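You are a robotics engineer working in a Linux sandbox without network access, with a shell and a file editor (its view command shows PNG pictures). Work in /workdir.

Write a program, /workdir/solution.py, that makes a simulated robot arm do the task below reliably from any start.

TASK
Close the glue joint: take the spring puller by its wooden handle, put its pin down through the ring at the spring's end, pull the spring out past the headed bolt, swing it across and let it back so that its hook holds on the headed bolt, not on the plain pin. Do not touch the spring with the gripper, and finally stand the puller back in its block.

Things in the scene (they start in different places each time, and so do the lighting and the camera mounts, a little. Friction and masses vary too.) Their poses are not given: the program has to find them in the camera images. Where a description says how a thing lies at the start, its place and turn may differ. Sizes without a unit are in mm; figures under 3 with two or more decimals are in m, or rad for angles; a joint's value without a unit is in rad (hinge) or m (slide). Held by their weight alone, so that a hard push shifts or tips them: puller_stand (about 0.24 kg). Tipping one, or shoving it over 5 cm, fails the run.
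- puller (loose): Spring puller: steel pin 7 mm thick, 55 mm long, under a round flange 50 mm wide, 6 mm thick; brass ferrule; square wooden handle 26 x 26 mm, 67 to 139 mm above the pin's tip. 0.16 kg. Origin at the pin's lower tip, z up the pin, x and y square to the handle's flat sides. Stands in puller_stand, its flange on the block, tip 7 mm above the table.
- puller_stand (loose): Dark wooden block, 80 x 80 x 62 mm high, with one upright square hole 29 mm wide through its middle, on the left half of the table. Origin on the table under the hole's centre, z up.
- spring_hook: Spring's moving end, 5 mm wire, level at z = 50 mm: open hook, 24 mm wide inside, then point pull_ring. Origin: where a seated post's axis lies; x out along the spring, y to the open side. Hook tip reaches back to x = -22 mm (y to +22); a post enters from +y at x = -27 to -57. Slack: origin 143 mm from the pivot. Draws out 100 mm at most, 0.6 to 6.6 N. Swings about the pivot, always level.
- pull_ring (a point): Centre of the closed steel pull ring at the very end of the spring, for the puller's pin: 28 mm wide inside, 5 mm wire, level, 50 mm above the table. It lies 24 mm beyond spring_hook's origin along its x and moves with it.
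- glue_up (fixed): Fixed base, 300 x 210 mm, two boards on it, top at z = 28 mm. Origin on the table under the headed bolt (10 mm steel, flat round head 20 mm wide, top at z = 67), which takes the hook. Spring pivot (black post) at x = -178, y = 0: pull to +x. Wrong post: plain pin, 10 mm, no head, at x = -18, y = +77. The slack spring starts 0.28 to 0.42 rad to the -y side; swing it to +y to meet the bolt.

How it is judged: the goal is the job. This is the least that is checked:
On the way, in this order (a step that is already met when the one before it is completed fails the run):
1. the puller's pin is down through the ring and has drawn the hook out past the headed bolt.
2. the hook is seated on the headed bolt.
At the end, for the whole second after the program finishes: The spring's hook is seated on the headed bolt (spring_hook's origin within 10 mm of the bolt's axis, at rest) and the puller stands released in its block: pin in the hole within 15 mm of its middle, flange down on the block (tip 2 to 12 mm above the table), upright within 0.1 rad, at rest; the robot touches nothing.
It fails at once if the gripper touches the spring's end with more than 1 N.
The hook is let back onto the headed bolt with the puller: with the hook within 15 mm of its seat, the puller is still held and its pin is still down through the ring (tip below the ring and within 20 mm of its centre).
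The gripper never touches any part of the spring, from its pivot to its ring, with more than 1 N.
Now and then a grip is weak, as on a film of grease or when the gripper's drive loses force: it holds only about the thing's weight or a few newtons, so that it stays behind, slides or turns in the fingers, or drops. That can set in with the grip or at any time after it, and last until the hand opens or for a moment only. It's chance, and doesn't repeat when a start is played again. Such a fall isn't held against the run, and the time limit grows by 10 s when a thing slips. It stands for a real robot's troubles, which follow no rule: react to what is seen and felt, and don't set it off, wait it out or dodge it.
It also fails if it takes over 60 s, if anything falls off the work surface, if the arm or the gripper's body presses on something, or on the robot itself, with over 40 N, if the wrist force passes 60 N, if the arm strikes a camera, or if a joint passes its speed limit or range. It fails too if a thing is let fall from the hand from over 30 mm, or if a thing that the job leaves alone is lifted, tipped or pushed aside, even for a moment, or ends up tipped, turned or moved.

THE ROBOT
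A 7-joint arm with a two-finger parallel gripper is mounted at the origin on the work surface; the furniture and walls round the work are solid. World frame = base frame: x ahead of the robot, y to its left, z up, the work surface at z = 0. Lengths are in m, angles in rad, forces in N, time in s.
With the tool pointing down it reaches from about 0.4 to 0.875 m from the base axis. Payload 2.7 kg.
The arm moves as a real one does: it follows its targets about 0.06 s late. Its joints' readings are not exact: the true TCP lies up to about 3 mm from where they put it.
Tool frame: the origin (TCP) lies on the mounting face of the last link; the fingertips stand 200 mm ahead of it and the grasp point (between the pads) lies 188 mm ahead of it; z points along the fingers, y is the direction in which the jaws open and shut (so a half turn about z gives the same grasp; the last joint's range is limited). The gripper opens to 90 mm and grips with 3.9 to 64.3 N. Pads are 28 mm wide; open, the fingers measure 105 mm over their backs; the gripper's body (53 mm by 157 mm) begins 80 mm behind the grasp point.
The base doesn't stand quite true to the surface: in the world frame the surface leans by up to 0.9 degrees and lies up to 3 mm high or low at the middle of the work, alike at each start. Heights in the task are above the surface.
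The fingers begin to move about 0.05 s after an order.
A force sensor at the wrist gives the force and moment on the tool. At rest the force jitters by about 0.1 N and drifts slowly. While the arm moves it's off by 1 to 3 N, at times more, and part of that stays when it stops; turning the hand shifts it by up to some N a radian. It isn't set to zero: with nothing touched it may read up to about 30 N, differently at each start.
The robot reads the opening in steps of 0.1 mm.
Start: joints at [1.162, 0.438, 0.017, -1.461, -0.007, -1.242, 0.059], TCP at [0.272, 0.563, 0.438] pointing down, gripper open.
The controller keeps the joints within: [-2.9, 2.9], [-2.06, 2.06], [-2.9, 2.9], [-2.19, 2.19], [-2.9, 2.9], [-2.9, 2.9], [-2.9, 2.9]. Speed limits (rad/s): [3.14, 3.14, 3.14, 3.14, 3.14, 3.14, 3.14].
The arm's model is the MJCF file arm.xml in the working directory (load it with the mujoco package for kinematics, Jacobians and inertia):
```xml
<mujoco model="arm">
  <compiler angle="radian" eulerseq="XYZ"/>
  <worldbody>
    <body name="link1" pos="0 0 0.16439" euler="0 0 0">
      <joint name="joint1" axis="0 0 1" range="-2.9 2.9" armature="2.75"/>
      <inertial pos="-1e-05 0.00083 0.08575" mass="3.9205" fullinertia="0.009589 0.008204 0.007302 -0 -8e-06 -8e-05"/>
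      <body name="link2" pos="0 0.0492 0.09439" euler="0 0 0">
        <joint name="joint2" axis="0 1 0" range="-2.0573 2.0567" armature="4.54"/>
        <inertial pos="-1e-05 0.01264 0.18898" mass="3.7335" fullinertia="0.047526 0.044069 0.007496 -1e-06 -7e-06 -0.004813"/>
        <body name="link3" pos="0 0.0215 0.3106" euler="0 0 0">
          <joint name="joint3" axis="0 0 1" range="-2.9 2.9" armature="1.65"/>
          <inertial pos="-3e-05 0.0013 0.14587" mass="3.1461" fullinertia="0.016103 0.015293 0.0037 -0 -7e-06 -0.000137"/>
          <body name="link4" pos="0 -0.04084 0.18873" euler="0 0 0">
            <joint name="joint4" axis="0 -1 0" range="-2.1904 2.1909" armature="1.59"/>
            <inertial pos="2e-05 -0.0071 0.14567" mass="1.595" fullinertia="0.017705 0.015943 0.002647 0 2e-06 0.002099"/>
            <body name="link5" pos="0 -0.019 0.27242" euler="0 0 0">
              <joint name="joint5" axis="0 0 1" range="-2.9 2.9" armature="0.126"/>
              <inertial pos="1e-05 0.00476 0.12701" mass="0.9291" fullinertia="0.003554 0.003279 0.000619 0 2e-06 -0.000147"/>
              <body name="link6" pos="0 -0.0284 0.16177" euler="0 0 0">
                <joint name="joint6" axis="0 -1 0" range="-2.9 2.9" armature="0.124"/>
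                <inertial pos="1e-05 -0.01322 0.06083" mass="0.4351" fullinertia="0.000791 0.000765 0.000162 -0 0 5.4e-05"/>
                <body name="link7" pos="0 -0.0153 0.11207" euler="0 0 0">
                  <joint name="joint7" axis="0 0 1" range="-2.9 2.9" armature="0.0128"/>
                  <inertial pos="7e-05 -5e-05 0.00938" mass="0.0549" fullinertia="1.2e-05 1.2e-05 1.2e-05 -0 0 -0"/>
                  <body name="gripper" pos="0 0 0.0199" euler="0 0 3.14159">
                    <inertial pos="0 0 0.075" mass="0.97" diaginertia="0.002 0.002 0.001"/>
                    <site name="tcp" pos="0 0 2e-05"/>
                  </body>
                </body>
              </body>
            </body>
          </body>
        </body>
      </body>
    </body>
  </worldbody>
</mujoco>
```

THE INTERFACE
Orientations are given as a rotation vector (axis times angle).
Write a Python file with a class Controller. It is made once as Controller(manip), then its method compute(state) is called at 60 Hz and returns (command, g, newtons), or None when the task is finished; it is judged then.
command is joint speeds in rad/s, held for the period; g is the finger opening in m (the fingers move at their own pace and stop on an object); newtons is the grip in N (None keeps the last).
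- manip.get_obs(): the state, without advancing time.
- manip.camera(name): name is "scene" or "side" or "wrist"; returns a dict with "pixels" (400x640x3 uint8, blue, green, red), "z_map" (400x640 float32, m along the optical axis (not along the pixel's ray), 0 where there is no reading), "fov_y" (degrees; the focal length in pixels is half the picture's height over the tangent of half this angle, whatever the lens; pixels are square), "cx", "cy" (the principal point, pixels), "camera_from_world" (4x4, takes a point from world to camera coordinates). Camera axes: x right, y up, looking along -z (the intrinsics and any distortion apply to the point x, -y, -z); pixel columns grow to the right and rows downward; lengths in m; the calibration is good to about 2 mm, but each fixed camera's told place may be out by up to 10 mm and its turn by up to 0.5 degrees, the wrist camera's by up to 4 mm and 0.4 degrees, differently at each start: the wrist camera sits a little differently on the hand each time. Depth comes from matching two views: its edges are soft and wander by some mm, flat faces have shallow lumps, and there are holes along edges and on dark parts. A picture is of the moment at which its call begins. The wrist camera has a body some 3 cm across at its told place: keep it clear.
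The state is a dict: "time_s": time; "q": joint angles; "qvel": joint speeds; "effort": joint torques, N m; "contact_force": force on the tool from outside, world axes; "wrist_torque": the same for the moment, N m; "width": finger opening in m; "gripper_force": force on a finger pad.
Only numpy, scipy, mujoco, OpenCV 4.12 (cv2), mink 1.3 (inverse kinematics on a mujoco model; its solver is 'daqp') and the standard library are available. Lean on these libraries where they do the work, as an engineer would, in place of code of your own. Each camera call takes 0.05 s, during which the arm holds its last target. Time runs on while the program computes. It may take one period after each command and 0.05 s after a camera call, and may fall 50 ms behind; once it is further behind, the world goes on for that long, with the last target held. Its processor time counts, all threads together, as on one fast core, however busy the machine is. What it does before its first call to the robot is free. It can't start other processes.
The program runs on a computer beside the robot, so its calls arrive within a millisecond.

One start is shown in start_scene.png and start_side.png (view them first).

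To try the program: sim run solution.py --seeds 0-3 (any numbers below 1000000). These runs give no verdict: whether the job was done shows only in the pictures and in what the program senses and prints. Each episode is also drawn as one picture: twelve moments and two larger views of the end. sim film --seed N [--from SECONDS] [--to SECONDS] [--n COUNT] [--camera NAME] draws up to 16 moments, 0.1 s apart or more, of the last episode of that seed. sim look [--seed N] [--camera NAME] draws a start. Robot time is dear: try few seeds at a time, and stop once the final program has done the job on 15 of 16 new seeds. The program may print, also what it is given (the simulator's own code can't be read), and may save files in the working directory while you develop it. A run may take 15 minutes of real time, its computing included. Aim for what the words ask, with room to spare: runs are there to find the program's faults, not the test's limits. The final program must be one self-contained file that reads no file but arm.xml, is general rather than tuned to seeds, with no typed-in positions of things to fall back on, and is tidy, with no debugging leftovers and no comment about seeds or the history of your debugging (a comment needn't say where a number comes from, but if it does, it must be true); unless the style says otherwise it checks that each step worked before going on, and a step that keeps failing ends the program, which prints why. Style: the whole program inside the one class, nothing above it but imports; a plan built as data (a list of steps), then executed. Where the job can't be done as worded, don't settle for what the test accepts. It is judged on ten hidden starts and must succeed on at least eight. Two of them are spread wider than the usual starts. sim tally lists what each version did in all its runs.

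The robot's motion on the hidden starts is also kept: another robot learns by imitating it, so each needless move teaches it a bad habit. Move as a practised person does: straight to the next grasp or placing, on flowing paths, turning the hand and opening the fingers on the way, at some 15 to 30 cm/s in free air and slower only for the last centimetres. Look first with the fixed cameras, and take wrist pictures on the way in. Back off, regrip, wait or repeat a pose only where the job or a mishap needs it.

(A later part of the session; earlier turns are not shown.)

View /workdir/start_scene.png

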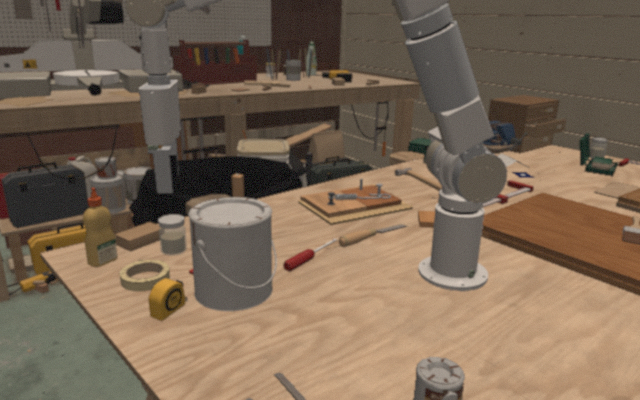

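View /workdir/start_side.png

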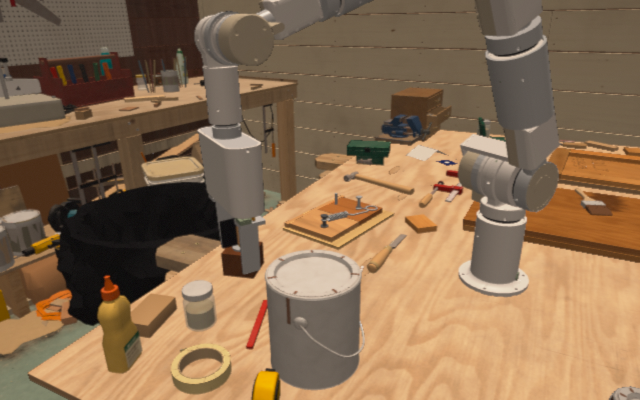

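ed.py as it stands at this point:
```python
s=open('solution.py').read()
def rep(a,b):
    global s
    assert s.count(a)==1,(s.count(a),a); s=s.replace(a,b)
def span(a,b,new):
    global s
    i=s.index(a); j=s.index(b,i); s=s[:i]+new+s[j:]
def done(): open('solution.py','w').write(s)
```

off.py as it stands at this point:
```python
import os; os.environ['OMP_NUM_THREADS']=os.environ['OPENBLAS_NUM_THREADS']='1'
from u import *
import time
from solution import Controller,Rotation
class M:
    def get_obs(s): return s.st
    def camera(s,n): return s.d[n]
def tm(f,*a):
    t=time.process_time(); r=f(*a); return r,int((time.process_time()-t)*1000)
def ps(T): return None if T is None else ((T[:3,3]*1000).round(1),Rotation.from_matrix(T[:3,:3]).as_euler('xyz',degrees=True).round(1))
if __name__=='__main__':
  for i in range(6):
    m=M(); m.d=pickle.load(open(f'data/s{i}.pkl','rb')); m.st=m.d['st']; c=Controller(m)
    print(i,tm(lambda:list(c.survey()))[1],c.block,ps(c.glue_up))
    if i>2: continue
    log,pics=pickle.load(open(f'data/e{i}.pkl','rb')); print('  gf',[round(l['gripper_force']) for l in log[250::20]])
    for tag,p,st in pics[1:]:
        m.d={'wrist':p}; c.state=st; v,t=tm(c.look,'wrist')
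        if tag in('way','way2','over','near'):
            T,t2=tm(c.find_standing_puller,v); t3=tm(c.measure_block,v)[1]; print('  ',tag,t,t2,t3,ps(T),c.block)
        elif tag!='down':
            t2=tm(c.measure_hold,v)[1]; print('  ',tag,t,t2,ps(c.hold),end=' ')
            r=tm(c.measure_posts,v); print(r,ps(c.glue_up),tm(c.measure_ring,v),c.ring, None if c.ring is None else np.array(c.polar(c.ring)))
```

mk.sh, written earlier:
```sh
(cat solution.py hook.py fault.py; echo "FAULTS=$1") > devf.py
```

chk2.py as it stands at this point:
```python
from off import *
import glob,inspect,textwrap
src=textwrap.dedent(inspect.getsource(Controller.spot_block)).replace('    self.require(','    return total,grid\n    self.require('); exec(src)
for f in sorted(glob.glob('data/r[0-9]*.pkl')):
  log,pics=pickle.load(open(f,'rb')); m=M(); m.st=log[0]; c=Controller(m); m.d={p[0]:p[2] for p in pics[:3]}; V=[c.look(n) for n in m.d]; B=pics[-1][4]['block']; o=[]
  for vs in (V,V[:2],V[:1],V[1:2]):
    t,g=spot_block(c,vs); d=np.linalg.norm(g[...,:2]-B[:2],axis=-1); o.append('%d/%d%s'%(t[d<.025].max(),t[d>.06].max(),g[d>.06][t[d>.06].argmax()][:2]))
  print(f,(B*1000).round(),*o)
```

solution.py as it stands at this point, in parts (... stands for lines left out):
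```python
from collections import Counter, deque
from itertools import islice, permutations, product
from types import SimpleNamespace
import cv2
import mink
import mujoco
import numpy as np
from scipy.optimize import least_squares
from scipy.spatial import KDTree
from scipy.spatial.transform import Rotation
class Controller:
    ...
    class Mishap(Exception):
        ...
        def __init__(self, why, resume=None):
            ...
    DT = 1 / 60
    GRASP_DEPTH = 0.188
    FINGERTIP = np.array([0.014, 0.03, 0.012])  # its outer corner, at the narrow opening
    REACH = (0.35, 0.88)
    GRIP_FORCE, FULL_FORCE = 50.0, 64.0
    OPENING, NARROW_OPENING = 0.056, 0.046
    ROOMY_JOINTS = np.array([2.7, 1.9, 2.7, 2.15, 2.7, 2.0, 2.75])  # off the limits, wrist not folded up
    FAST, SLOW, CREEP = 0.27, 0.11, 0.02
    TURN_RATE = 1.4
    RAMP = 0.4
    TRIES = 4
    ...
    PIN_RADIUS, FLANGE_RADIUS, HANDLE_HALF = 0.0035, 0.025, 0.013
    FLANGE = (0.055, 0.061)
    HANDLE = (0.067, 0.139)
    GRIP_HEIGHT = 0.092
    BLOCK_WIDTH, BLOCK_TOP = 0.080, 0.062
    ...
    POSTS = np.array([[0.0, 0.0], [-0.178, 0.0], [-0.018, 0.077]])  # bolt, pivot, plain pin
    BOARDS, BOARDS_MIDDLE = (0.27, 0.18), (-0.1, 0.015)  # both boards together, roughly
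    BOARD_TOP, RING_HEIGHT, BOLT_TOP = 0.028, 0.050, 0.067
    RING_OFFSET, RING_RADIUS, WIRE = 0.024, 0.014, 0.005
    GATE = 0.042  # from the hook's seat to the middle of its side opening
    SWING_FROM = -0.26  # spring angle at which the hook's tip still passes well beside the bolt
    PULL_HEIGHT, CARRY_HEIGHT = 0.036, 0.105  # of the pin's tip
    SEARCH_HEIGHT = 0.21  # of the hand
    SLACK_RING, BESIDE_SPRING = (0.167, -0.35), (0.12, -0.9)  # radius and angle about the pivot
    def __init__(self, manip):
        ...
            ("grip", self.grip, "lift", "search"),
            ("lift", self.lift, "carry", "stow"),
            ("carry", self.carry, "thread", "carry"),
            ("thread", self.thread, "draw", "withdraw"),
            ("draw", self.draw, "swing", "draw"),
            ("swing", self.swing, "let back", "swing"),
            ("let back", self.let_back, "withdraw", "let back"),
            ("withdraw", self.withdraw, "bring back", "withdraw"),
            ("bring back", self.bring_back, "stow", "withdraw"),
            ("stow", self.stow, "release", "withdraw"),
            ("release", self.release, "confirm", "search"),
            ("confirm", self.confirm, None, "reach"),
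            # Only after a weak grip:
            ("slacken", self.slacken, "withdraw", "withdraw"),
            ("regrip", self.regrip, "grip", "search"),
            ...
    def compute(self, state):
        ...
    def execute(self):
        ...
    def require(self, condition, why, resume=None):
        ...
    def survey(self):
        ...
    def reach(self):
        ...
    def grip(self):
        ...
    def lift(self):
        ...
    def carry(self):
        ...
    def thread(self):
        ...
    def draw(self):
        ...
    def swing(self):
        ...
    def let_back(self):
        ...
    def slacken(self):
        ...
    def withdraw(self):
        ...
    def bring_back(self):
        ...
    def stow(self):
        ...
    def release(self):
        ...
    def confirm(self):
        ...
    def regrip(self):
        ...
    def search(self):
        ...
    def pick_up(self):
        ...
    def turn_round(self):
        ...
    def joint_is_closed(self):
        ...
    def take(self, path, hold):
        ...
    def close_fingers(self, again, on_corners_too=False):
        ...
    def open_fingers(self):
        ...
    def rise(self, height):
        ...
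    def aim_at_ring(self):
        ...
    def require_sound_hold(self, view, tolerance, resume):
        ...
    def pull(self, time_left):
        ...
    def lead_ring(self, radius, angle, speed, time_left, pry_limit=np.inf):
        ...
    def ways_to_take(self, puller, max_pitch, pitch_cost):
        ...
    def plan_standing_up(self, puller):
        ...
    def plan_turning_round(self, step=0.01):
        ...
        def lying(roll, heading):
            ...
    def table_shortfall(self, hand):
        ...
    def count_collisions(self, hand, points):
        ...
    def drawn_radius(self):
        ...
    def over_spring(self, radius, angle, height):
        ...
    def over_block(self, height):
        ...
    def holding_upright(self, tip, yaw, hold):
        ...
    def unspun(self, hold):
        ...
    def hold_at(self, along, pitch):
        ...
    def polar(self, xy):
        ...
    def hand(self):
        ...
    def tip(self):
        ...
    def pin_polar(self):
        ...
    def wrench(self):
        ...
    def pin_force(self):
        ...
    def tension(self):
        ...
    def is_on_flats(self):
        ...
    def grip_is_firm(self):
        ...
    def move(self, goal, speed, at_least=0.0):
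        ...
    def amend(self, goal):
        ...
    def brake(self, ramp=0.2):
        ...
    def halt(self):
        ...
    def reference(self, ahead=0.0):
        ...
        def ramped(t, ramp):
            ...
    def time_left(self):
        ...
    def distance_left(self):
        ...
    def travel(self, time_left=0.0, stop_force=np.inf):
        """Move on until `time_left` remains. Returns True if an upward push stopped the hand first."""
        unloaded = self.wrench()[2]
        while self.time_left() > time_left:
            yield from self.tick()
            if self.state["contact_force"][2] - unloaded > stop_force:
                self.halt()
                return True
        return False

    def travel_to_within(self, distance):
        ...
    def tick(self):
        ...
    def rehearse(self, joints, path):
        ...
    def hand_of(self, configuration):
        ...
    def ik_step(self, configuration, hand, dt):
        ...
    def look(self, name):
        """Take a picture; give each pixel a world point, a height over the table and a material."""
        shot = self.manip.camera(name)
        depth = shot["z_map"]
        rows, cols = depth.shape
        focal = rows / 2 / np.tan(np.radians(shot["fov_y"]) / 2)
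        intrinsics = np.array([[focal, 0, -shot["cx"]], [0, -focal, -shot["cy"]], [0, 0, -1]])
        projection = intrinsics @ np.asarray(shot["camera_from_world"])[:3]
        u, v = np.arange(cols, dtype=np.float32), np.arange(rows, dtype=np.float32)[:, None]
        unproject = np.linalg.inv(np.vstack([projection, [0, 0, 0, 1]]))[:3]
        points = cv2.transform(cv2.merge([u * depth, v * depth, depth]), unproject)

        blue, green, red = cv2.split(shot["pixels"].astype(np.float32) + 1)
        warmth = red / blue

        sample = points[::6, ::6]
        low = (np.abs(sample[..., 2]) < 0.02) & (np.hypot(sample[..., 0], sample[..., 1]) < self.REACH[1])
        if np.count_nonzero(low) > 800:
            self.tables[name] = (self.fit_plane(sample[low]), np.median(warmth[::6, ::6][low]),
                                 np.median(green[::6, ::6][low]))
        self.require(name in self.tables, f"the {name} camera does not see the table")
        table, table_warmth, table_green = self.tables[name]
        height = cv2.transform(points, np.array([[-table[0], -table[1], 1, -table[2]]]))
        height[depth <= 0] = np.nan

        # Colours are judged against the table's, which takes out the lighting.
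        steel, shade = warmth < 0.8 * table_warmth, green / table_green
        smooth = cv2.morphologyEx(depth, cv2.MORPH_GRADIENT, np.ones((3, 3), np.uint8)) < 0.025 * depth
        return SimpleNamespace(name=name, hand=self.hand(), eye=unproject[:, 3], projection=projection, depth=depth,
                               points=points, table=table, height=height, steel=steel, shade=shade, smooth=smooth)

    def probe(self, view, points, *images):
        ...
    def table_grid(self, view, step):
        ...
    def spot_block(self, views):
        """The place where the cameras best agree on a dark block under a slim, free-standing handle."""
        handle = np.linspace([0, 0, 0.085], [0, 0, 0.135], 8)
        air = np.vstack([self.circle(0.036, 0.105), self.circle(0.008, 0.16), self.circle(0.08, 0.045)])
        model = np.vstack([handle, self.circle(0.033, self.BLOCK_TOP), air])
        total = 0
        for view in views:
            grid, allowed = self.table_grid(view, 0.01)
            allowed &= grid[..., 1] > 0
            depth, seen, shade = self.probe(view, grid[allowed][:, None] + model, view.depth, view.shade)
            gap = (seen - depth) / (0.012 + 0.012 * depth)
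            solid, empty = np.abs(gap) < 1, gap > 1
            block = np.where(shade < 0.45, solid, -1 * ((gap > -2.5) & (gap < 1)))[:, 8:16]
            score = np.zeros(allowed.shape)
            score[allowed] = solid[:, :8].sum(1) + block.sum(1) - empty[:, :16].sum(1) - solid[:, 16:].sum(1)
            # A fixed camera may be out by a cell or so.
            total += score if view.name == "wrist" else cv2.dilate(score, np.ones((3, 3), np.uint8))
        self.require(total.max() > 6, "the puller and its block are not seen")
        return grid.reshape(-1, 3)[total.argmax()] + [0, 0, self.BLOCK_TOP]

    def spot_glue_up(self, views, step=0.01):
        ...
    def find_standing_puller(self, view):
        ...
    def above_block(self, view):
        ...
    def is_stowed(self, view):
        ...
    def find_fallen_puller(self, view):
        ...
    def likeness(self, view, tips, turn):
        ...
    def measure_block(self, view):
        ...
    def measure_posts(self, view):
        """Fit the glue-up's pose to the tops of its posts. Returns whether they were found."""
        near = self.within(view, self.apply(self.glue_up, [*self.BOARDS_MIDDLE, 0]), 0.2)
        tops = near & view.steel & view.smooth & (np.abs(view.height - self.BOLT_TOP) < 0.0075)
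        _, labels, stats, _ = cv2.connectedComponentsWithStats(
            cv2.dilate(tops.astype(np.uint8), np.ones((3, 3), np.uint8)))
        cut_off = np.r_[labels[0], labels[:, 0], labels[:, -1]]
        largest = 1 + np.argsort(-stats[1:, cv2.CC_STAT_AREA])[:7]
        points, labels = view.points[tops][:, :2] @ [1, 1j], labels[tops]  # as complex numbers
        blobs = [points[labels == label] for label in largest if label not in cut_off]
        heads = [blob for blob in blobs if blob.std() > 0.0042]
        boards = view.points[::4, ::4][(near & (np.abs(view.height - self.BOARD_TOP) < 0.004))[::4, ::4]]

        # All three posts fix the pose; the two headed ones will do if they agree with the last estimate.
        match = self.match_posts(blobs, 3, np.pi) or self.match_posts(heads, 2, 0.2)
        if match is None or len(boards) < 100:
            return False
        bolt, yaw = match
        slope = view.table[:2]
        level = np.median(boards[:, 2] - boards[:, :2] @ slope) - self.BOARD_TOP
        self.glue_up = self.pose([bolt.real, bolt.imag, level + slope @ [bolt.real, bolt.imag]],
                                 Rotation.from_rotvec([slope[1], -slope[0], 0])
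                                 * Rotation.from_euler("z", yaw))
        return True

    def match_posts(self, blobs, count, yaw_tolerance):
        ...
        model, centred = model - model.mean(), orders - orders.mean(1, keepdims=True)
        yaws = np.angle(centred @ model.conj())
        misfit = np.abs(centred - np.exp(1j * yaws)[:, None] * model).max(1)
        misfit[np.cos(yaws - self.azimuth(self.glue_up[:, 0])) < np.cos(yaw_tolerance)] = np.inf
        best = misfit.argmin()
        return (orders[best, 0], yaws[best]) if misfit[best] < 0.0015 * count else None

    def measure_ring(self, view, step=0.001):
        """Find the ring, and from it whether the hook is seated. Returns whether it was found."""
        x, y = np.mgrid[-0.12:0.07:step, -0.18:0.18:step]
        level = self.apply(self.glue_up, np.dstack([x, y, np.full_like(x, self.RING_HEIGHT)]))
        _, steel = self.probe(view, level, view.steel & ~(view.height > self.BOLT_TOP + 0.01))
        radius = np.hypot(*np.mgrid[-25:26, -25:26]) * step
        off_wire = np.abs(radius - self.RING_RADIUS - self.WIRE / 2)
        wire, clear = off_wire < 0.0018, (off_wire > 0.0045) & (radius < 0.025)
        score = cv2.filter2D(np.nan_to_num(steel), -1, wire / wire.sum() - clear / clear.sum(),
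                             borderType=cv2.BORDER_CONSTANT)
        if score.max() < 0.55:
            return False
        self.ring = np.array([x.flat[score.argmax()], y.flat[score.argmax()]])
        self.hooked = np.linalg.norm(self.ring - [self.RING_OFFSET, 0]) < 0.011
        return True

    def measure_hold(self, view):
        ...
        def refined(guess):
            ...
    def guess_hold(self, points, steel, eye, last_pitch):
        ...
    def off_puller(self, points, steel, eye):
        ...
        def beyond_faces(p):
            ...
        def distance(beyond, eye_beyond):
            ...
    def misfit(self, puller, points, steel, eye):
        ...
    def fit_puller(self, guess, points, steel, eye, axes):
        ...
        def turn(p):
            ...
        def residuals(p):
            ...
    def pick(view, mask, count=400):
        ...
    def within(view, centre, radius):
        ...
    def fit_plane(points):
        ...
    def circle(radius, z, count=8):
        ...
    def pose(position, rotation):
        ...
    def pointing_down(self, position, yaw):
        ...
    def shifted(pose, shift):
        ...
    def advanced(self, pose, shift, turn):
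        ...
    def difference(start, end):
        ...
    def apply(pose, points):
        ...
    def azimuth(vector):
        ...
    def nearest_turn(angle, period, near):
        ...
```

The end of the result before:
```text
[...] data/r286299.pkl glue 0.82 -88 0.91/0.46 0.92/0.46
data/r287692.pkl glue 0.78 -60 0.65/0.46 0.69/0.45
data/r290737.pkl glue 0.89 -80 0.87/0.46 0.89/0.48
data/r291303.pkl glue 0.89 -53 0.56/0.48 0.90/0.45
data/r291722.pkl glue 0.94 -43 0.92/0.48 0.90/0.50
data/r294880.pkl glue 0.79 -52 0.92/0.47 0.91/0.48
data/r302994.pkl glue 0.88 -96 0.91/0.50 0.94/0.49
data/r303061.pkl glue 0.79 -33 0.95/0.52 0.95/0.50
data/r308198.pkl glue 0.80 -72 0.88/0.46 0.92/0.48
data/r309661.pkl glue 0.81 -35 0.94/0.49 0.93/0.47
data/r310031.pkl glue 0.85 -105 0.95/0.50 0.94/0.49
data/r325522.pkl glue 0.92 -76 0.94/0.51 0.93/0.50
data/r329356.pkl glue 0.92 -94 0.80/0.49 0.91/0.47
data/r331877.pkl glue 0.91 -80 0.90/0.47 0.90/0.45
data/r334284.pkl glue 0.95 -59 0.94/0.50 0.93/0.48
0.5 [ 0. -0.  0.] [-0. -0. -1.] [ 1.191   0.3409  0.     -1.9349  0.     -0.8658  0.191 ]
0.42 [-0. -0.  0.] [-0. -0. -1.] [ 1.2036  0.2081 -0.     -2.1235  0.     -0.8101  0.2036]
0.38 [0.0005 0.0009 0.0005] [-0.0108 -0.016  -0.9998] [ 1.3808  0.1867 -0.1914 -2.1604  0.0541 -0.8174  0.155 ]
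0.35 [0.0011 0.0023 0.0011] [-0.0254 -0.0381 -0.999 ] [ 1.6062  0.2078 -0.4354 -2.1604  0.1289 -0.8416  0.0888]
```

```bash
cd /workdir; python - <<'E'
from ed import *
span('        _, steel = self.probe(view, level','            return False\n        self.ring =','''        _, steel, warmth, height = self.probe(view, level, view.steel, view.warmth, view.height)
        # Blurred by motion, the wire is only a greyer line on the wood.
        greyer = cv2.morphologyEx(np.nan_to_num(np.log(warmth)), cv2.MORPH_BLACKHAT, np.ones((13, 13), np.uint8))
        metal = np.float32(((steel > 0) | (greyer > 0.2)) & ~(height > self.BOLT_TOP + 0.01))
        dx, dy = np.mgrid[-19:20, -19:20] * step
        wire = np.abs(np.hypot(dx, dy) - self.RING_RADIUS - self.WIRE / 2) < 0.0015
        inside = np.hypot(dx, dy) < self.RING_RADIUS - 0.005
        arcs = [wire & (np.floor(np.arctan2(dy, dx) / (np.pi / 3)) % 6 == k) for k in range(6)]
        *on_arcs, filled = (cv2.filter2D(metal, -1, mask / mask.sum(), borderType=cv2.BORDER_CONSTANT)
                            for mask in (*arcs, inside))
        score = cv2.blur((np.min(on_arcs, axis=0) + np.mean(on_arcs, axis=0)) / 2 - filled, (3, 3))
        if score.max() < 0.65:
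''')
rep("        self.ring = np.array([x.flat[score.argmax()], y.flat[score.argmax()]])\n","        peak = score > score.max() - 0.03\n        self.ring = np.array([np.median(x[peak]), np.median(y[peak])])\n")
rep("height=height, steel=steel, shade=shade, smooth=smooth)","height=height, smooth=smooth,\n                               steel=steel, warmth=warmth, shade=shade)")
rep("total.max() > 6","total.max() > 3")
done()
E
cat > chk3.py <<'E'
from off import *
import glob,inspect,textwrap
exec(textwrap.dedent(inspect.getsource(Controller.measure_ring)).replace('    if score.max() <','    return score.max(),score[np.hypot(x-x.flat[score.argmax()],y-y.flat[score.argmax()])>.012].max()\n    if score.max() <'))
for f in sorted(glob.glob('data/r[0-9]*.pkl')):
  log,pics=pickle.load(open(f,'rb')); m=M(); m.st=log[0]; c=Controller(m); m.d={p[0]:p[2] for p in pics[:3]}; o=[];c.look('wrist'); c.glue_up=pics[-1][4]['glue_up']
  for n,tag,p,st,S in [p for p in pics if p[1]=='carry'][:2]+[p for p in pics if p[1]=='bring back'][-2:-1]:
    m.d={'wrist':p}; c.state=st; v=c.look('wrist'); r,t=tm(c.measure_ring,v); o.append('%.2f/%.2f'%measure_ring(c,v)+str((c.ring*1000).round() if r else ''))
  print(f,*o,t)
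E
python chk3.py
```

```text
data/r283107.pkl 0.99/0.34[-17. -50.] 0.99/0.34[-18. -52.] 0.99/0.27[26. -1.] 47
data/r286299.pkl 0.92/0.32[-23. -66.] 0.92/0.32[-23. -67.] 0.97/0.28[26.  0.] 47
data/r287692.pkl 0.99/0.34[-16. -59.] 0.99/0.35[-17. -58.] 0.90/0.30[22.  0.] 46
data/r290737.pkl 0.97/0.33[-17. -56.] 0.94/0.33[-19. -57.] 0.98/0.27[23.  0.] 42
data/r291303.pkl 0.33/0.32 0.97/0.33[-18. -54.] 0.97/0.18[24.  1.] 43
data/r291722.pkl 0.93/0.32[-22. -61.] 0.95/0.33[-22. -61.] 0.98/0.25[25.  0.] 41
data/r294880.pkl 0.96/0.33[-20. -63.] 0.97/0.33[-20. -63.] 0.98/0.25[25. -2.] 39
data/r302994.pkl 0.93/0.34[-18. -52.] 0.97/0.33[-19. -51.] 0.17/0.16 37
data/r303061.pkl 0.96/0.34[-19. -61.] 0.95/0.33[-20. -61.] 0.99/0.27[26. -6.] 39
data/r308198.pkl 0.94/0.35[-19. -66.] 0.96/0.34[-21. -67.] 0.98/0.27[22.  0.] 49
data/r309661.pkl 0.98/0.33[-20. -54.] 0.96/0.33[-21. -55.] 0.97/0.24[21. -3.] 44
data/r310031.pkl 0.97/0.33[-23. -66.] 0.94/0.33[-24. -66.] 0.99/0.26[25.  0.] 49
data/r325522.pkl 0.97/0.33[-18. -55.] 0.96/0.32[-19. -55.] 0.97/0.23[25.  1.] 51
data/r329356.pkl 0.61/0.33 0.93/0.32[-23. -65.] 0.00/0.00 38
data/r331877.pkl 0.91/0.33[-26. -66.] 0.91/0.33[-26. -67.] 45
data/r334284.pkl 0.99/0.34[-16. -48.] 0.98/0.34[-18. -48.] 0.98/0.24[25. -4.] 44
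```

```bash
cd /workdir; python - <<'E'
from ed import *
rep("view, step=0.001)","view, step=0.0015)")
rep("np.ones((13, 13), np.uint8)","np.ones((9, 9), np.uint8)")
rep("np.mgrid[-19:20, -19:20]","np.mgrid[-12:13, -12:13]")
rep("self.WIRE / 2) < 0.0015","self.WIRE / 2) < 0.0012")
done()
E
python chk3.py | tail -8; awk 'length>120{print FNR": "length}' solution.py
sh mk.sh "[('carry',1.75,'drop',.5),('bring back',1.1,'drop',.4),('bring back',1.1,'drop',.4),('carry',1.3,'drop',.5),('bring back',1.1,'drop',.4),('bring back',1.1,'drop',.4),('bring back',1.6,'drop',.4)]"; sim run devf.py --seeds 2,5,10 | grep -v drawn; sed -n '480,$p' solution.py
```

```text
data/r303061.pkl 0.90/0.31[-19. -60.] 0.86/0.31[-20. -60.] 0.95/0.27[25. -6.] 28
data/r308198.pkl 0.89/0.34[-19. -66.] 0.91/0.33[-21. -67.] 0.95/0.28[23.  0.] 32
data/r309661.pkl 0.92/0.31[-20. -54.] 0.90/0.31[-21. -54.] 0.93/0.24[21. -2.] 35
data/r310031.pkl 0.92/0.32[-24. -66.] 0.87/0.31[-24. -66.] 0.96/0.24[25.  0.] 31
data/r325522.pkl 0.89/0.31[-18. -54.] 0.94/0.31[-19. -55.] 0.97/0.23[25.  1.] 29
data/r329356.pkl 0.57/0.31 0.85/0.31[-23. -64.] 0.00/0.00 30
data/r331877.pkl 0.80/0.32[-26. -66.] 0.81/0.32[-27. -66.] 28
data/r334284.pkl 0.98/0.31[-16. -48.] 0.94/0.32[-18. -48.] 0.96/0.25[25. -4.] 33
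seed 2: ran (40.03 s, 1.94 s of it while the program computed)
  peaks (forces smoothed over 0.04 s; joint_speed as a share of its limit): {'wrist_N': 5.6, 'joint_speed': 0.47}
  printed:
    FAULT bring back 1.1 drop 10.84
    11.4 s, 'bring back': the puller has left the fingers; going on from 'search'
    13.0 s, 'pick up': the puller cannot be stood up from the way it lies; going on from 'turn round'
    26.7 s, 'pick up': the puller has left the fingers; going on from 'search'
    Done: the hook is on the headed bolt and the puller stands in its block.
    290737 gfmin 0 survey 0.0|reach 2.7|grip 3.1|lift 3.7|carry 5.4 ring[-18. -55.] hold[-3.  1. 94.]|thread 6.3|draw 7.2 T=4.5|swing 8.1 T=5.7|let back 9.2 T=0.2|withdraw 9.7|search 13.0|turn round 19.9|search 22.6|search 29.3|pick up 33.7|bring back 35.2 ring[25. -1.] hold[-89.   0.  41.]|stow 37.6|release 38.6|confirm 38.7
seed 5: ran (32.96 s, 1.32 s of it while the program computed)
  peaks (forces smoothed over 0.04 s; joint_speed as a share of its limit): {'wrist_N': 9.1, 'joint_speed': 0.47}
  printed:
    FAULT bring back 1.1 drop 10.73
    11.3 s, 'bring back': the puller has left the fingers; going on from 'search'
    12.8 s, 'pick up': the puller cannot be stood up from the way it lies; going on from 'turn round'
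    Done: the hook is on the headed bolt and the puller stands in its block.
    331877 gfmin 0 survey 0.0|reach 2.4|grip 2.8|lift 3.3|carry 5.2 ring[-24. -67.] hold[ 0.  0. 94.]|thread 6.1|draw 7.0 T=4.3|swing 8.0 T=5.7|let back 9.1 T=0.2|withdraw 9.6|search 12.8|turn round 19.8|search 22.5|pick up 27.0|bring back 28.5 ring[25.  0.] hold[-83.   0.  40.]|stow 30.6|release 31.6|confirm 31.7
seed 10: ran (32.06 s, 0.89 s of it while the program computed)
  peaks (forces smoothed over 0.04 s; joint_speed as a share of its limit): {'wrist_N': 13.13, 'joint_speed': 0.7}
  printed:
    FAULT carry 1.3 drop 4.57
    5.3 s, 'thread': the puller has left the fingers; going on from 'search'
    17.0 s, 'release': the puller does not stand in its block; going on from 'search'
    17.4 s, 'confirm': the hook has yet to be let onto the headed bolt; going on from 'reach'
    Done: the hook is on the headed bolt and the puller stands in its block.
    303061 gfmin 0 survey 0.0|reach 2.3|grip 2.7|lift 3.2|carry 4.7 ring[-21. -57.] hold[-3.  0. 93.]|search 7.0|pick up 11.8|bring back 14.0 ring[-11. -39.] hold[99.  2. 44.]|stow 16.1|search 17.4|reach 19.7|grip 20.1|lift 20.6|carry 22.1 ring[-14. -36.] hold[-3.  0. 94.]|thread 23.1|draw 24.0 T=4.3|swing 24.8 T=5.4|let back 26.0 T=0.0|withdraw 26.4|bring back 28.2 ring[25. -1.] hold[-2. -3. 94.]|stow 29.8|release 30.6|confirm 30.7
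3 run
            rolled = self.advanced(puller, 0.0, (side + roll) * axis)
            for along, pitch in product((0.097, 0.112, 0.127), np.arange(-max_pitch, max_pitch + 0.01, 0.2)):
                hold = self.hold_at(along, pitch)
                grasp = rolled @ np.linalg.inv(hold)
                slant = np.arccos(np.clip(-grasp[2, 2], -1, 1))
                past = max(0.0, abs(pitch) - np.pi / 2)  # how far the fingers lean over the flange
                flange_gap = (along - self.FLANGE[1]) * np.cos(past) - self.FLANGE_RADIUS * np.sin(past)
                if slant > 1.0 or flange_gap < self.FINGERTIP[0] + 0.002:
                    continue
                too_low = self.table_shortfall(grasp)
                grasp = self.shifted(grasp, [0, 0, too_low])
                collisions = self.count_collisions(grasp, obstacles)
                if collisions < 10 and too_low < 0.012:
                    turning = np.linalg.norm(self.difference(self.goal, grasp)[1])
                    cost = (max(slant, pitch_cost * abs(pitch)) + 5 * along + 20 * too_low
                            + 0.1 * (collisions + turning + abs(roll)))
                    options.append((cost, grasp, hold))

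        for _, grasp, hold in sorted(options, key=lambda option: option[0]):
            above = self.shifted(grasp, -0.09 * grasp[:3, 2] + [0, 0, 0.03])
            free = self.shifted(grasp, 0.05 * axis if axis[2] > 0.25 else [0, 0, 0.02])
            path = [above, grasp, free, self.shifted(free, [0, 0, self.SEARCH_HEIGHT - free[2, 3]])]
            joints, _ = self.rehearse(self.commanded.q, path)
            if joints is not None:
                yield path, hold, joints

    def plan_standing_up(self, puller):
        """(hand poses, hold, yaw in the block) for a fallen puller, or None if the arm cannot stow it."""
        for path, hold, joints in islice(self.ways_to_take(puller, max_pitch=1.2, pitch_cost=1.0), 8):
            stows = [(np.inf, 0.0)]
            for yaw in self.azimuth(self.block) + np.arange(8) * np.pi / 4:
                over, down = (self.holding_upright(self.block + [0, 0, z], yaw, hold) for z in (0.05, -0.06))
                if self.count_collisions(down, self.fallen.obstacles) < 5:
                    _, effort = self.rehearse(joints, [over, down, self.shifted(down, -0.12 * down[:3, 2])])
                    stows.append((effort, yaw))
            effort, yaw = min(stows)
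            if np.isfinite(effort):
                return path, hold, yaw
        return None

    def plan_turning_round(self, step=0.01):
        """(hand poses, hold, pose on the barest patch of table) for a fallen puller, or None."""
        view, puller = self.fallen.view, self.fallen.pose
        grid, _ = self.table_grid(view, step)
        _, height = self.probe(view, grid, view.height)
        vacated = np.linalg.norm((grid - self.apply(puller, [0, 0, 0.085]))[..., :2], axis=-1) < 0.09
        bare = cv2.medianBlur(((np.abs(height) < 0.006) | vacated).astype(np.uint8), 3)
        room = np.minimum(cv2.distanceTransform(bare, cv2.DIST_L2, 5) * step,
                          KDTree(self.fallen.obstacles[:, :2]).query(grid[..., :2], k=[20])[0][..., 0])
        radius = np.hypot(grid[..., 0], grid[..., 1])
        spot = grid.reshape(-1, 3)[np.argmax(room * (radius > 0.5) * (radius < 0.72))]
        lean = np.pi / 2 + np.arcsin((self.FLANGE_RADIUS - self.HANDLE_HALF) / (self.HANDLE[1] - self.FLANGE[1]))

        def lying(roll, heading):
            turn = Rotation.from_euler("zyz", [roll, lean, heading])
            return self.pose(spot + [0, 0, self.FLANGE_RADIUS] - turn.apply([0, 0, self.FLANGE[1]]), turn)

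        headings = self.azimuth(spot) + np.linspace(-np.pi / 2, np.pi / 2, 5)
        ways = list(islice(self.ways_to_take(puller, max_pitch=2.4, pitch_cost=0.1), 6))
        for heading in sorted(headings, key=lambda angle: -np.cos(angle - self.azimuth(puller[:, 2]))):
            if self.plan_standing_up(lying(0, heading)) is None:
                continue
            for (path, hold, joints), roll in product(ways, (0, np.pi)):
                down = lying(roll, heading) @ np.linalg.inv(hold)
                if down[2, 2] < -0.7 and self.rehearse(joints, [self.shifted(down, [0, 0, 0.12]), down])[1] < np.inf:
                    return path, hold, lying(roll, heading)
        return None

    def table_shortfall(self, hand):
        """How far the hand must be raised for its open fingertips to stay clear of the table."""
        table = self.fallen.view.table
        tips = self.apply(hand, self.FINGERTIP * [[1, 1, 1], [1, -1, 1], [-1, 1, 1], [-1, -1, 1]])
        return max(0.0, 0.006 - np.min(tips[:, 2] - tips[:, :2] @ table[:2] - table[2]))

    def count_collisions(self, hand, points):
        """How many of the points lie in or just by the open fingers, the gripper, its camera or the wrist."""
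        x, y, z = self.apply(np.linalg.inv(hand), points).T
        out = np.abs(y) - self.NARROW_OPENING / 2
        fingers = (np.abs(x) < 0.018) & (z < 0.015) & (z > -0.08) & (out > -0.006) & (out < 0.014 - 0.2 * z)
        body = (np.abs(x) < 0.035) & (np.abs(y) < 0.087) & (z < -0.072) & (z > -0.2)
        camera = np.hypot(np.hypot(x - 0.08, y), z + 0.17) < 0.045
        wrist = (np.hypot(x, y) < 0.08) & (z <= -0.2) & (z > -0.4)
        return np.count_nonzero(fingers | body | camera | wrist)

    def drawn_radius(self):
        """From the pivot to the pin when the bolt faces the middle of the hook's opening."""
        return -self.POSTS[1, 0] + self.GATE + self.RING_OFFSET + self.RING_RADIUS - self.PIN_RADIUS

    def over_spring(self, radius, angle, height):
        """Hand pose with the tip at polar coordinates about the pivot and a pad facing the pull."""
        xy = self.POSTS[1] + radius * np.array([np.cos(angle), np.sin(angle)])
        across = self.nearest_turn(self.azimuth(self.glue_up[:, 1]), np.pi, self.azimuth(self.glue_up[:, 3]))
        return self.holding_upright(self.apply(self.glue_up, [*xy, height]), across + angle, self.hold)

    def over_block(self, height):
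        return self.holding_upright(self.block + [0, 0, height], self.stow_yaw, self.hold)

    def holding_upright(self, tip, yaw, hold):
        return self.pose(tip, Rotation.from_euler("z", yaw)) @ np.linalg.inv(self.unspun(hold))

    def unspun(self, hold):
        """The hold without the puller's spin about its own pin, which matters to no placing."""
        return hold @ self.pose([0, 0, 0], Rotation.from_euler("z", self.azimuth(-hold[1]) - np.pi / 2))

    def hold_at(self, along, pitch):
        """The puller's pose in a hand that grips it `along` above its tip, pitched about the jaws' axis."""
        turn = Rotation.from_euler("xy", [np.pi, pitch])
        return self.pose(-turn.apply([0, 0, along]), turn)

    def polar(self, xy):
        arm = xy - self.POSTS[1]
        return np.linalg.norm(arm), self.azimuth(arm)

    # ------------------------------------------------------------------ touch

    def hand(self):
        self.scratch.update(self.state["q"])
        return self.hand_of(self.scratch)

    def tip(self):
        return (self.hand() @ self.hold)[:3, 3]

    def pin_polar(self):
        return self.polar(self.apply(np.linalg.inv(self.glue_up), self.tip())[:2])

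    def wrench(self):
        return np.mean(self.wrenches, axis=0)

    def pin_force(self):
        """The level force on the pin, from the wrist's moment, which is steadier than its force."""
        mx, my, _ = self.wrench()[3:] - self.slack_moment
        return np.array([-my, mx]) / (self.GRASP_DEPTH + self.hold[2, 3] - self.RING_HEIGHT + self.PULL_HEIGHT)

    def tension(self):
        inward = (self.apply(self.glue_up, [*self.POSTS[1], 0]) - self.tip())[:2]
        return self.pin_force() @ inward / np.linalg.norm(inward)

    def is_on_flats(self):
        return abs(self.state["width"] - 2 * self.HANDLE_HALF) < 0.002

    def grip_is_firm(self):
        return self.state["gripper_force"] > 0.4 * self.GRIP_FORCE

    # ------------------------------------------------------------------ motion

    def move(self, goal, speed, at_least=0.0):
        """Add a straight stroke from the last goal; strokes that overlap in time blend into a curve."""
        shift, turn = self.difference(self.goal, goal)
        cruise = max(np.linalg.norm(shift) / speed, np.linalg.norm(turn) / self.TURN_RATE,
                     at_least - self.RAMP, self.DT)
        self.strokes.append(SimpleNamespace(shift=shift, turn=turn, cruise=cruise, ramp=self.RAMP,
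                                            left=cruise + self.RAMP))
        self.goal = goal

    def amend(self, goal):
        """Bend the motion under way towards a better goal."""
        self.move(goal, self.FAST, at_least=self.time_left())

    def brake(self, ramp=0.2):
        """Replace the motion under way by a short, smooth stop."""
        now = self.reference()
        shift, turn = (change * ramp / self.DT for change in self.difference(now, self.reference(self.DT)))
        self.strokes = [SimpleNamespace(shift=shift, turn=turn, cruise=ramp, ramp=ramp, left=ramp)]
        self.goal = self.advanced(now, shift / 2, turn / 2)

    def halt(self):
        """Stop on the spot, taking back the lead that the targets have over the arm."""
        self.strokes, self.goal = [], self.hand()

    def reference(self, ahead=0.0):
        """The hand pose to command: the goal less what remains of each stroke."""
        def ramped(t, ramp):
            u = min(max(t / ramp, 0.0), 1.0)
            return ramp * (u ** 3 - u ** 4 / 2) + max(t - ramp, 0.0)

        pose = self.goal
        for stroke in reversed(self.strokes):
            left = stroke.left - ahead
            share = (ramped(left, stroke.ramp) - ramped(left - stroke.cruise, stroke.ramp)) / stroke.cruise
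            pose = self.advanced(pose, -share * stroke.shift, -share * stroke.turn)
        return pose

    def time_left(self):
        return max((stroke.left for stroke in self.strokes), default=0.0)

    def distance_left(self):
        return np.linalg.norm((self.goal - self.reference())[:3, 3])

    def travel(self, time_left=0.0, stop_force=np.inf):
        """Move on until `time_left` remains. Returns True if an upward push stopped the hand first."""
        unloaded = self.wrench()[2]
        while self.time_left() > time_left:
            yield from self.tick()
            if self.state["contact_force"][2] - unloaded > stop_force:
                self.halt()
                return True
        return False

    def travel_to_within(self, distance):
        while self.distance_left() > distance:
            yield from self.tick()

    def tick(self):
        """Let one period pass, minding that a held puller stays, and squeezing harder if the grip fades."""
        yield
        if self.hold is not None:
            self.require(self.state["width"] > 0.02, "the puller has left the fingers", "search")
            if self.state["gripper_force"] < 0.85 * self.GRIP_FORCE:
                self.squeeze = self.FULL_FORCE

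    def rehearse(self, joints, path):
        """Follow hand poses on the model. Returns the last joints and their travel, or (None, inf)."""
        self.scratch.update(joints)
        start, effort = self.hand_of(self.scratch), 0.0
        for goal in path:
            shift, turn = self.difference(start, goal)
            count = int(max(np.linalg.norm(shift) / 0.03, np.linalg.norm(turn) / 0.12)) + 1
            for share in np.arange(1, count + 1) / count:
                hand = self.advanced(start, share * shift, share * turn)
                effort += 0.1 * np.abs(self.ik_step(self.scratch, hand, 0.1)).max()
< truncated lines 256-389 >
... np.uint8)) > 0.012
        ridges = view.points[narrow & view.smooth & ~view.steel & (view.height < 0.18)
                             & self.within(view, view.hand[:, 3], 0.35)]
        ridges = ridges[KDTree(self.clutter[:, :2]).query(ridges[:, :2], k=[30])[0][:, 0] > 0.03]
        if len(ridges) < 100:
            return None
        cells, counts = np.unique(np.round(ridges / 0.006), axis=0, return_counts=True)
        middles = 0.006 * cells[np.argsort(-counts)[:900]] - [0, 0, self.HANDLE_HALF]

        guesses = []
        for lean, heading in product(np.arange(0.2, 2.3, 0.25), np.arange(0, 2 * np.pi, 0.2)):
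            turn = Rotation.from_euler("yz", [lean, heading])
            tips = middles - turn.apply([0, 0, np.mean(self.HANDLE)])
            likeness = self.likeness(view, tips, turn)
            guesses.append((likeness.max(), self.pose(tips[likeness.argmax()], turn)))

        fits = []
        for _, pose in sorted(guesses, key=lambda guess: -guess[0])[:6]:
            points, steel = self.pick(view, view.smooth & (view.height > 0.008)
                                      & self.within(view, self.apply(pose, [0, 0, 0.07]), 0.08), 5000)
            for tolerance in (0.008, 0.004):
                close = self.misfit(pose, points, steel, view.eye) < tolerance
                pose, _ = self.fit_puller(pose, points[close], steel[close], view.eye, axes=[0, 1, 2])
            fits.append((self.likeness(view, pose[None, :3, 3], Rotation.from_matrix(pose[:3, :3]))[0], pose))
        likeness, pose = max(fits, key=lambda fit: fit[0])
        return pose if likeness > 0.76 else None

    def likeness(self, view, tips, turn):
        """For each tip, how much (up to 1) the picture there looks like the puller turned by `turn`."""
        half = self.HANDLE_HALF
        parts = (np.vstack([self.circle(0.6 * half, z, 4) for z in (0.078, 0.095, 0.115, 0.133)]),
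                 self.circle(0.85 * self.FLANGE_RADIUS, np.mean(self.FLANGE), 16),
                 np.linspace([0, 0, 0.005], [0, 0, 0.04], 4),
                 [[-half, side * 1.7 * half, z] for side in (-1, 1) for z in (0.085, 0.105, 0.125)],
                 self.circle(0.5 * half, self.HANDLE[1] + 0.018, 4) - [0.5 * half, 0, 0])
        depth, seen, steel = self.probe(view, tips[:, None] + turn.apply(np.vstack(parts)), view.depth, view.steel)
        gap, steel = np.where(seen > 0, seen - depth, np.nan), steel > 0
        handle, flange, pin, beside, beyond = np.split(np.arange(gap.shape[1]),
                                                       np.cumsum([len(part) for part in parts[:-1]]))
        wood, metal, air = ~steel & (gap < 0.002) & (gap > -0.04), steel & ~(np.abs(gap) > 0.015), ~(gap < 0.003)
        behind_flange = steel & (gap < -0.012) & (gap > -0.06) & (np.arange(gap.shape[1]) < len(handle) / 2)
        wood |= behind_flange
        return (0.35 * wood[:, handle].mean(1) + 0.35 * np.minimum(1, 2 * metal[:, flange].mean(1))
                + 0.1 * (metal[:, pin].mean(1) + air[:, beside].mean(1) + air[:, beyond].mean(1)))

    def measure_block(self, view):
        """Centre the hole on the block's top face, if all of its outline is seen."""
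        face = (self.within(view, self.block, 0.1) & (view.shade < 0.6)
                & (np.abs(view.height - self.BLOCK_TOP) < 0.004))
        points = view.points[cv2.morphologyEx(face.astype(np.uint8), cv2.MORPH_OPEN, np.ones((3, 3))) > 0]
        if len(points) > 300:
            points = points[np.linalg.norm(points - points.mean(0), axis=1) < 0.9 * self.BLOCK_WIDTH]
            centre, sides, _ = cv2.minAreaRect(points[:, :2] * 1000)
            if np.allclose(np.array(sides) / 1000, self.BLOCK_WIDTH, atol=0.006):
                self.block = np.array([centre[0] / 1000, centre[1] / 1000, np.median(points[:, 2])])

    def measure_posts(self, view):
        """Fit the glue-up's pose to the tops of its posts. Returns whether they were found."""
        near = self.within(view, self.apply(self.glue_up, [*self.BOARDS_MIDDLE, 0]), 0.2)
        tops = near & view.steel & view.smooth & (np.abs(view.height - self.BOLT_TOP) < 0.0075)
        _, labels, stats, _ = cv2.connectedComponentsWithStats(
            cv2.dilate(tops.astype(np.uint8), np.ones((3, 3), np.uint8)))
        cut_off = np.r_[labels[0], labels[:, 0], labels[:, -1]]
        largest = 1 + np.argsort(-stats[1:, cv2.CC_STAT_AREA])[:7]
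        points, labels = view.points[tops][:, :2] @ [1, 1j], labels[tops]  # as complex numbers
        blobs = [points[labels == label] for label in largest if label not in cut_off]
        heads = [blob for blob in blobs if blob.std() > 0.0042]
        boards = view.points[::4, ::4][(near & (np.abs(view.height - self.BOARD_TOP) < 0.004))[::4, ::4]]

        # All three posts fix the pose; the two headed ones will do if they agree with the last estimate.
        match = self.match_posts(blobs, 3, np.pi) or self.match_posts(heads, 2, 0.2)
        if match is None or len(boards) < 100:
            return False
        bolt, yaw = match
        slope = view.table[:2]
        level = np.median(boards[:, 2] - boards[:, :2] @ slope) - self.BOARD_TOP
        self.glue_up = self.pose([bolt.real, bolt.imag, level + slope @ [bolt.real, bolt.imag]],
                                 Rotation.from_rotvec([slope[1], -slope[0], 0])
                                 * Rotation.from_euler("z", yaw))
        return True

    def match_posts(self, blobs, count, yaw_tolerance):
        """The bolt's place and the glue-up's yaw from the blobs that fit the first `count` posts, or None."""
        if len(blobs) < count:
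            return None
        orders = np.array(list(permutations([blob.mean() for blob in blobs], count)))
        model = self.POSTS[:count] @ [1, 1j]
        model, centred = model - model.mean(), orders - orders.mean(1, keepdims=True)
        yaws = np.angle(centred @ model.conj())
        misfit = np.abs(centred - np.exp(1j * yaws)[:, None] * model).max(1)
        misfit[np.cos(yaws - self.azimuth(self.glue_up[:, 0])) < np.cos(yaw_tolerance)] = np.inf
        best = misfit.argmin()
        return (orders[best, 0], yaws[best]) if misfit[best] < 0.0015 * count else None

    def measure_ring(self, view, step=0.0015):
        """Find the ring, and from it whether the hook is seated. Returns whether it was found."""
        x, y = np.mgrid[-0.12:0.07:step, -0.18:0.18:step]
        level = self.apply(self.glue_up, np.dstack([x, y, np.full_like(x, self.RING_HEIGHT)]))
        _, steel, warmth, height = self.probe(view, level, view.steel, view.warmth, view.height)
        # Blurred by motion, the wire is only a greyer line on the wood.
        greyer = cv2.morphologyEx(np.nan_to_num(np.log(warmth)), cv2.MORPH_BLACKHAT, np.ones((9, 9), np.uint8))
        metal = np.float32(((steel > 0) | (greyer > 0.2)) & ~(height > self.BOLT_TOP + 0.01))
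        dx, dy = np.mgrid[-12:13, -12:13] * step
        wire = np.abs(np.hypot(dx, dy) - self.RING_RADIUS - self.WIRE / 2) < 0.0012
        inside = np.hypot(dx, dy) < self.RING_RADIUS - 0.005
        arcs = [wire & (np.floor(np.arctan2(dy, dx) / (np.pi / 3)) % 6 == k) for k in range(6)]
        *on_arcs, filled = (cv2.filter2D(metal, -1, mask / mask.sum(), borderType=cv2.BORDER_CONSTANT)
                            for mask in (*arcs, inside))
        score = cv2.blur((np.min(on_arcs, axis=0) + np.mean(on_arcs, axis=0)) / 2 - filled, (3, 3))
        if score.max() < 0.65:
            return False
        peak = score > score.max() - 0.03
        self.ring = np.array([np.median(x[peak]), np.median(y[peak])])
        self.hooked = np.linalg.norm(self.ring - [self.RING_OFFSET, 0]) < 0.011
        return True

    def measure_hold(self, view):
        """Fit the puller's pose between the pads. Returns how far its tip has slid along them."""
        to_hand, pad = np.linalg.inv(view.hand), self.state["width"] / 2
        x, y, z = cv2.split(cv2.transform(view.points, to_hand[:3]))
        gripper = (z < -0.065) | ((np.abs(y) > pad - 0.004) & (z < 0.018) & (np.abs(x) < 0.022))
        near = (np.abs(y) < pad + np.where(view.steel, 0.02, 0.003)) & (x * x + z * z < 0.1 ** 2)
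        points, steel = self.pick(view, near & ~gripper & view.smooth & self.above_block(view))
        if len(points) < 50:
            return 0.0
        points, eye = self.apply(to_hand, points), self.apply(to_hand, view.eye)
        square = pad < self.HANDLE_HALF + 0.0002  # flat on both pads, it can only slide and pitch

        def refined(guess):
            close = self.misfit(guess, points, steel, eye) < 0.012
            pose, errors = self.fit_puller(guess, points[close], steel[close], eye, [1] if square else [0, 1, 2])
            return pose, np.count_nonzero(errors < 0.003) / len(points)

        pitch = np.arctan2(-self.hold[0, 2], -self.hold[2, 2])
        squared = self.shifted(self.hold_at(0.0, pitch), self.hold[:3, 3] * [1, 0, 1])
        hold, share = refined(squared if square else self.hold)
        if share < 0.9:
            other, other_share = refined(self.guess_hold(points[::6], steel[::6], eye, pitch))
            if other_share > share + 0.05:
                hold, share = other, other_share
        if share < 0.5:
            return 0.0
        if square:
            # The pads hide the handle's sides, so the flange's outline gives the sideways position.
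            across = points[steel & (self.misfit(hold, points, steel, eye) < 0.005), 1]
            whole = len(across) > 0 and np.ptp(across) > 1.6 * self.FLANGE_RADIUS
            hold[1, 3] = (across.min() + across.max()) / 2 if whole else 0.0
        before, self.hold = self.hold, hold
        return np.linalg.norm((hold - before)[[0, 2], 3])

    def guess_hold(self, points, steel, eye, last_pitch):
        """The best of a coarse grid of pitches and slides."""
        pitch, along, aside = np.mgrid[-0.96:0.97:0.12, 0.068:0.15:0.008, -0.01:0.011:0.01].reshape(3, -1)
        turns = Rotation.from_euler("xy", np.c_[np.full_like(pitch, np.pi), last_pitch + pitch])
        grips = np.c_[aside, np.zeros_like(aside), along]
        local = np.vstack([points, eye]) @ turns.as_matrix() + grips[:, None]
        best = np.minimum(np.abs(self.off_puller(local[:, :-1], steel, local[:, -1:])), 0.008).sum(1).argmin()
        return self.pose(-turns[best].apply(grips[best]), turns[best])

    def off_puller(self, points, steel, eye):
        """Signed distance, in the puller's frame, to those of its steel or wooden faces that `eye` can see."""
        def beyond_faces(p):
            x, y, z = np.moveaxis(p, -1, 0)
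            radius, half = np.sqrt(x * x + y * y), self.HANDLE_HALF
            return ([x - half, -x - half, y - half, -y - half, self.HANDLE[0] - z, z - self.HANDLE[1]],
                    [radius - self.FLANGE_RADIUS, self.FLANGE[0] - z, z - self.FLANGE[1]],
                    [radius - self.PIN_RADIUS, -z, z - self.HANDLE[1]])

        def distance(beyond, eye_beyond):
            beyond = np.array(beyond)
            behind = np.clip(np.where(np.array(eye_beyond) > 0, beyond, -1).max(0), -1, 0)
            return np.sqrt((np.maximum(beyond, 0) ** 2).sum(0) + behind ** 2) * np.where(behind < 0, -1, 1)

        handle, flange, pin = map(distance, beyond_faces(points), beyond_faces(eye))
        return np.where(steel, np.where(np.abs(flange) < np.abs(pin), flange, pin), handle)

    def misfit(self, puller, points, steel, eye):
        local = self.apply(np.linalg.inv(puller), np.vstack([points, eye]))
        return np.abs(self.off_puller(local[:-1], steel, local[-1:]))

    def fit_puller(self, guess, points, steel, eye, axes):
        """Refine a pose, turning it only about the given axes of its own. Returns it and each point's misfit."""
        centre = np.array([0, 0, self.GRIP_HEIGHT])
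        local = self.apply(np.linalg.inv(guess), np.vstack([points, eye])) - centre
        scale = np.array([0.005] * 3 + [0.15] * len(axes))

        def turn(p):
            return Rotation.from_rotvec(p[3:] @ np.eye(3)[axes])

        def residuals(p):
            moved = (local - p[:3]) @ turn(p).as_matrix() + centre
            return np.r_[self.off_puller(moved[:-1], steel, moved[-1:]), 0.003 * p / scale]

        fit = least_squares(residuals, 0 * scale, x_scale=scale, loss="soft_l1", f_scale=0.001,
                            ftol=1e-3, gtol=None, max_nfev=15)
        change = self.pose(centre + fit.x[:3] - turn(fit.x).apply(centre), turn(fit.x))
        return guess @ change, np.abs(fit.fun[:len(points)])

    # ------------------------------------------------------------------ geometry

    @staticmethod
    def pick(view, mask, count=400):
        """Up to `count` of the masked points, and whether each is steel."""
        index = np.flatnonzero(mask)
        index = index[np.linspace(0, len(index) - 1, min(count, len(index))).astype(int)]
        return view.points.reshape(-1, 3)[index].astype(float), view.steel.flat[index]

    @staticmethod
    def within(view, centre, radius):
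        x, y = view.points[..., 0] - float(centre[0]), view.points[..., 1] - float(centre[1])
        return x * x + y * y < radius ** 2

    @staticmethod
    def fit_plane(points):
        """Coefficients of z = a x + b y + c, fitted to ever closer inliers."""
        design = np.c_[points[:, :2], np.ones(len(points))]
        plane = [0, 0, np.percentile(points[:, 2], 40)]
        for tolerance in (0.01, 0.007, 0.005, 0.003):
            close = np.abs(design @ plane - points[:, 2]) < tolerance
            plane = np.linalg.lstsq(design[close], points[close, 2], rcond=None)[0]
        return plane

    @staticmethod
    def circle(radius, z, count=8):
        angles = np.arange(count) * 2 * np.pi / count
        return np.c_[radius * np.cos(angles), radius * np.sin(angles), np.full(count, z)]

    @staticmethod
    def pose(position, rotation):
        pose = np.eye(4)
        pose[:3, :3], pose[:3, 3] = rotation.as_matrix(), position
        return pose

    def pointing_down(self, position, yaw):
        return self.pose(position, Rotation.from_euler("xz", [np.pi, yaw]))

    @staticmethod
    def shifted(pose, shift):
        pose = pose.copy()
        pose[:3, 3] += shift
        return pose

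    def advanced(self, pose, shift, turn):
        pose = self.shifted(pose, shift)
        pose[:3, :3] = Rotation.from_rotvec(turn).as_matrix() @ pose[:3, :3]
        return pose

    @staticmethod
    def difference(start, end):
        """The shift and the rotation vector that lead from one pose to another."""
        return end[:3, 3] - start[:3, 3], Rotation.from_matrix(end[:3, :3] @ start[:3, :3].T).as_rotvec()

    @staticmethod
    def apply(pose, points):
        return np.asarray(points) @ pose[:3, :3].T + pose[:3, 3]

    @staticmethod
    def azimuth(vector):
        return np.arctan2(vector[1], vector[0])

    @staticmethod
    def nearest_turn(angle, period, near):
        return angle + period * np.round((near - angle) / period)
```

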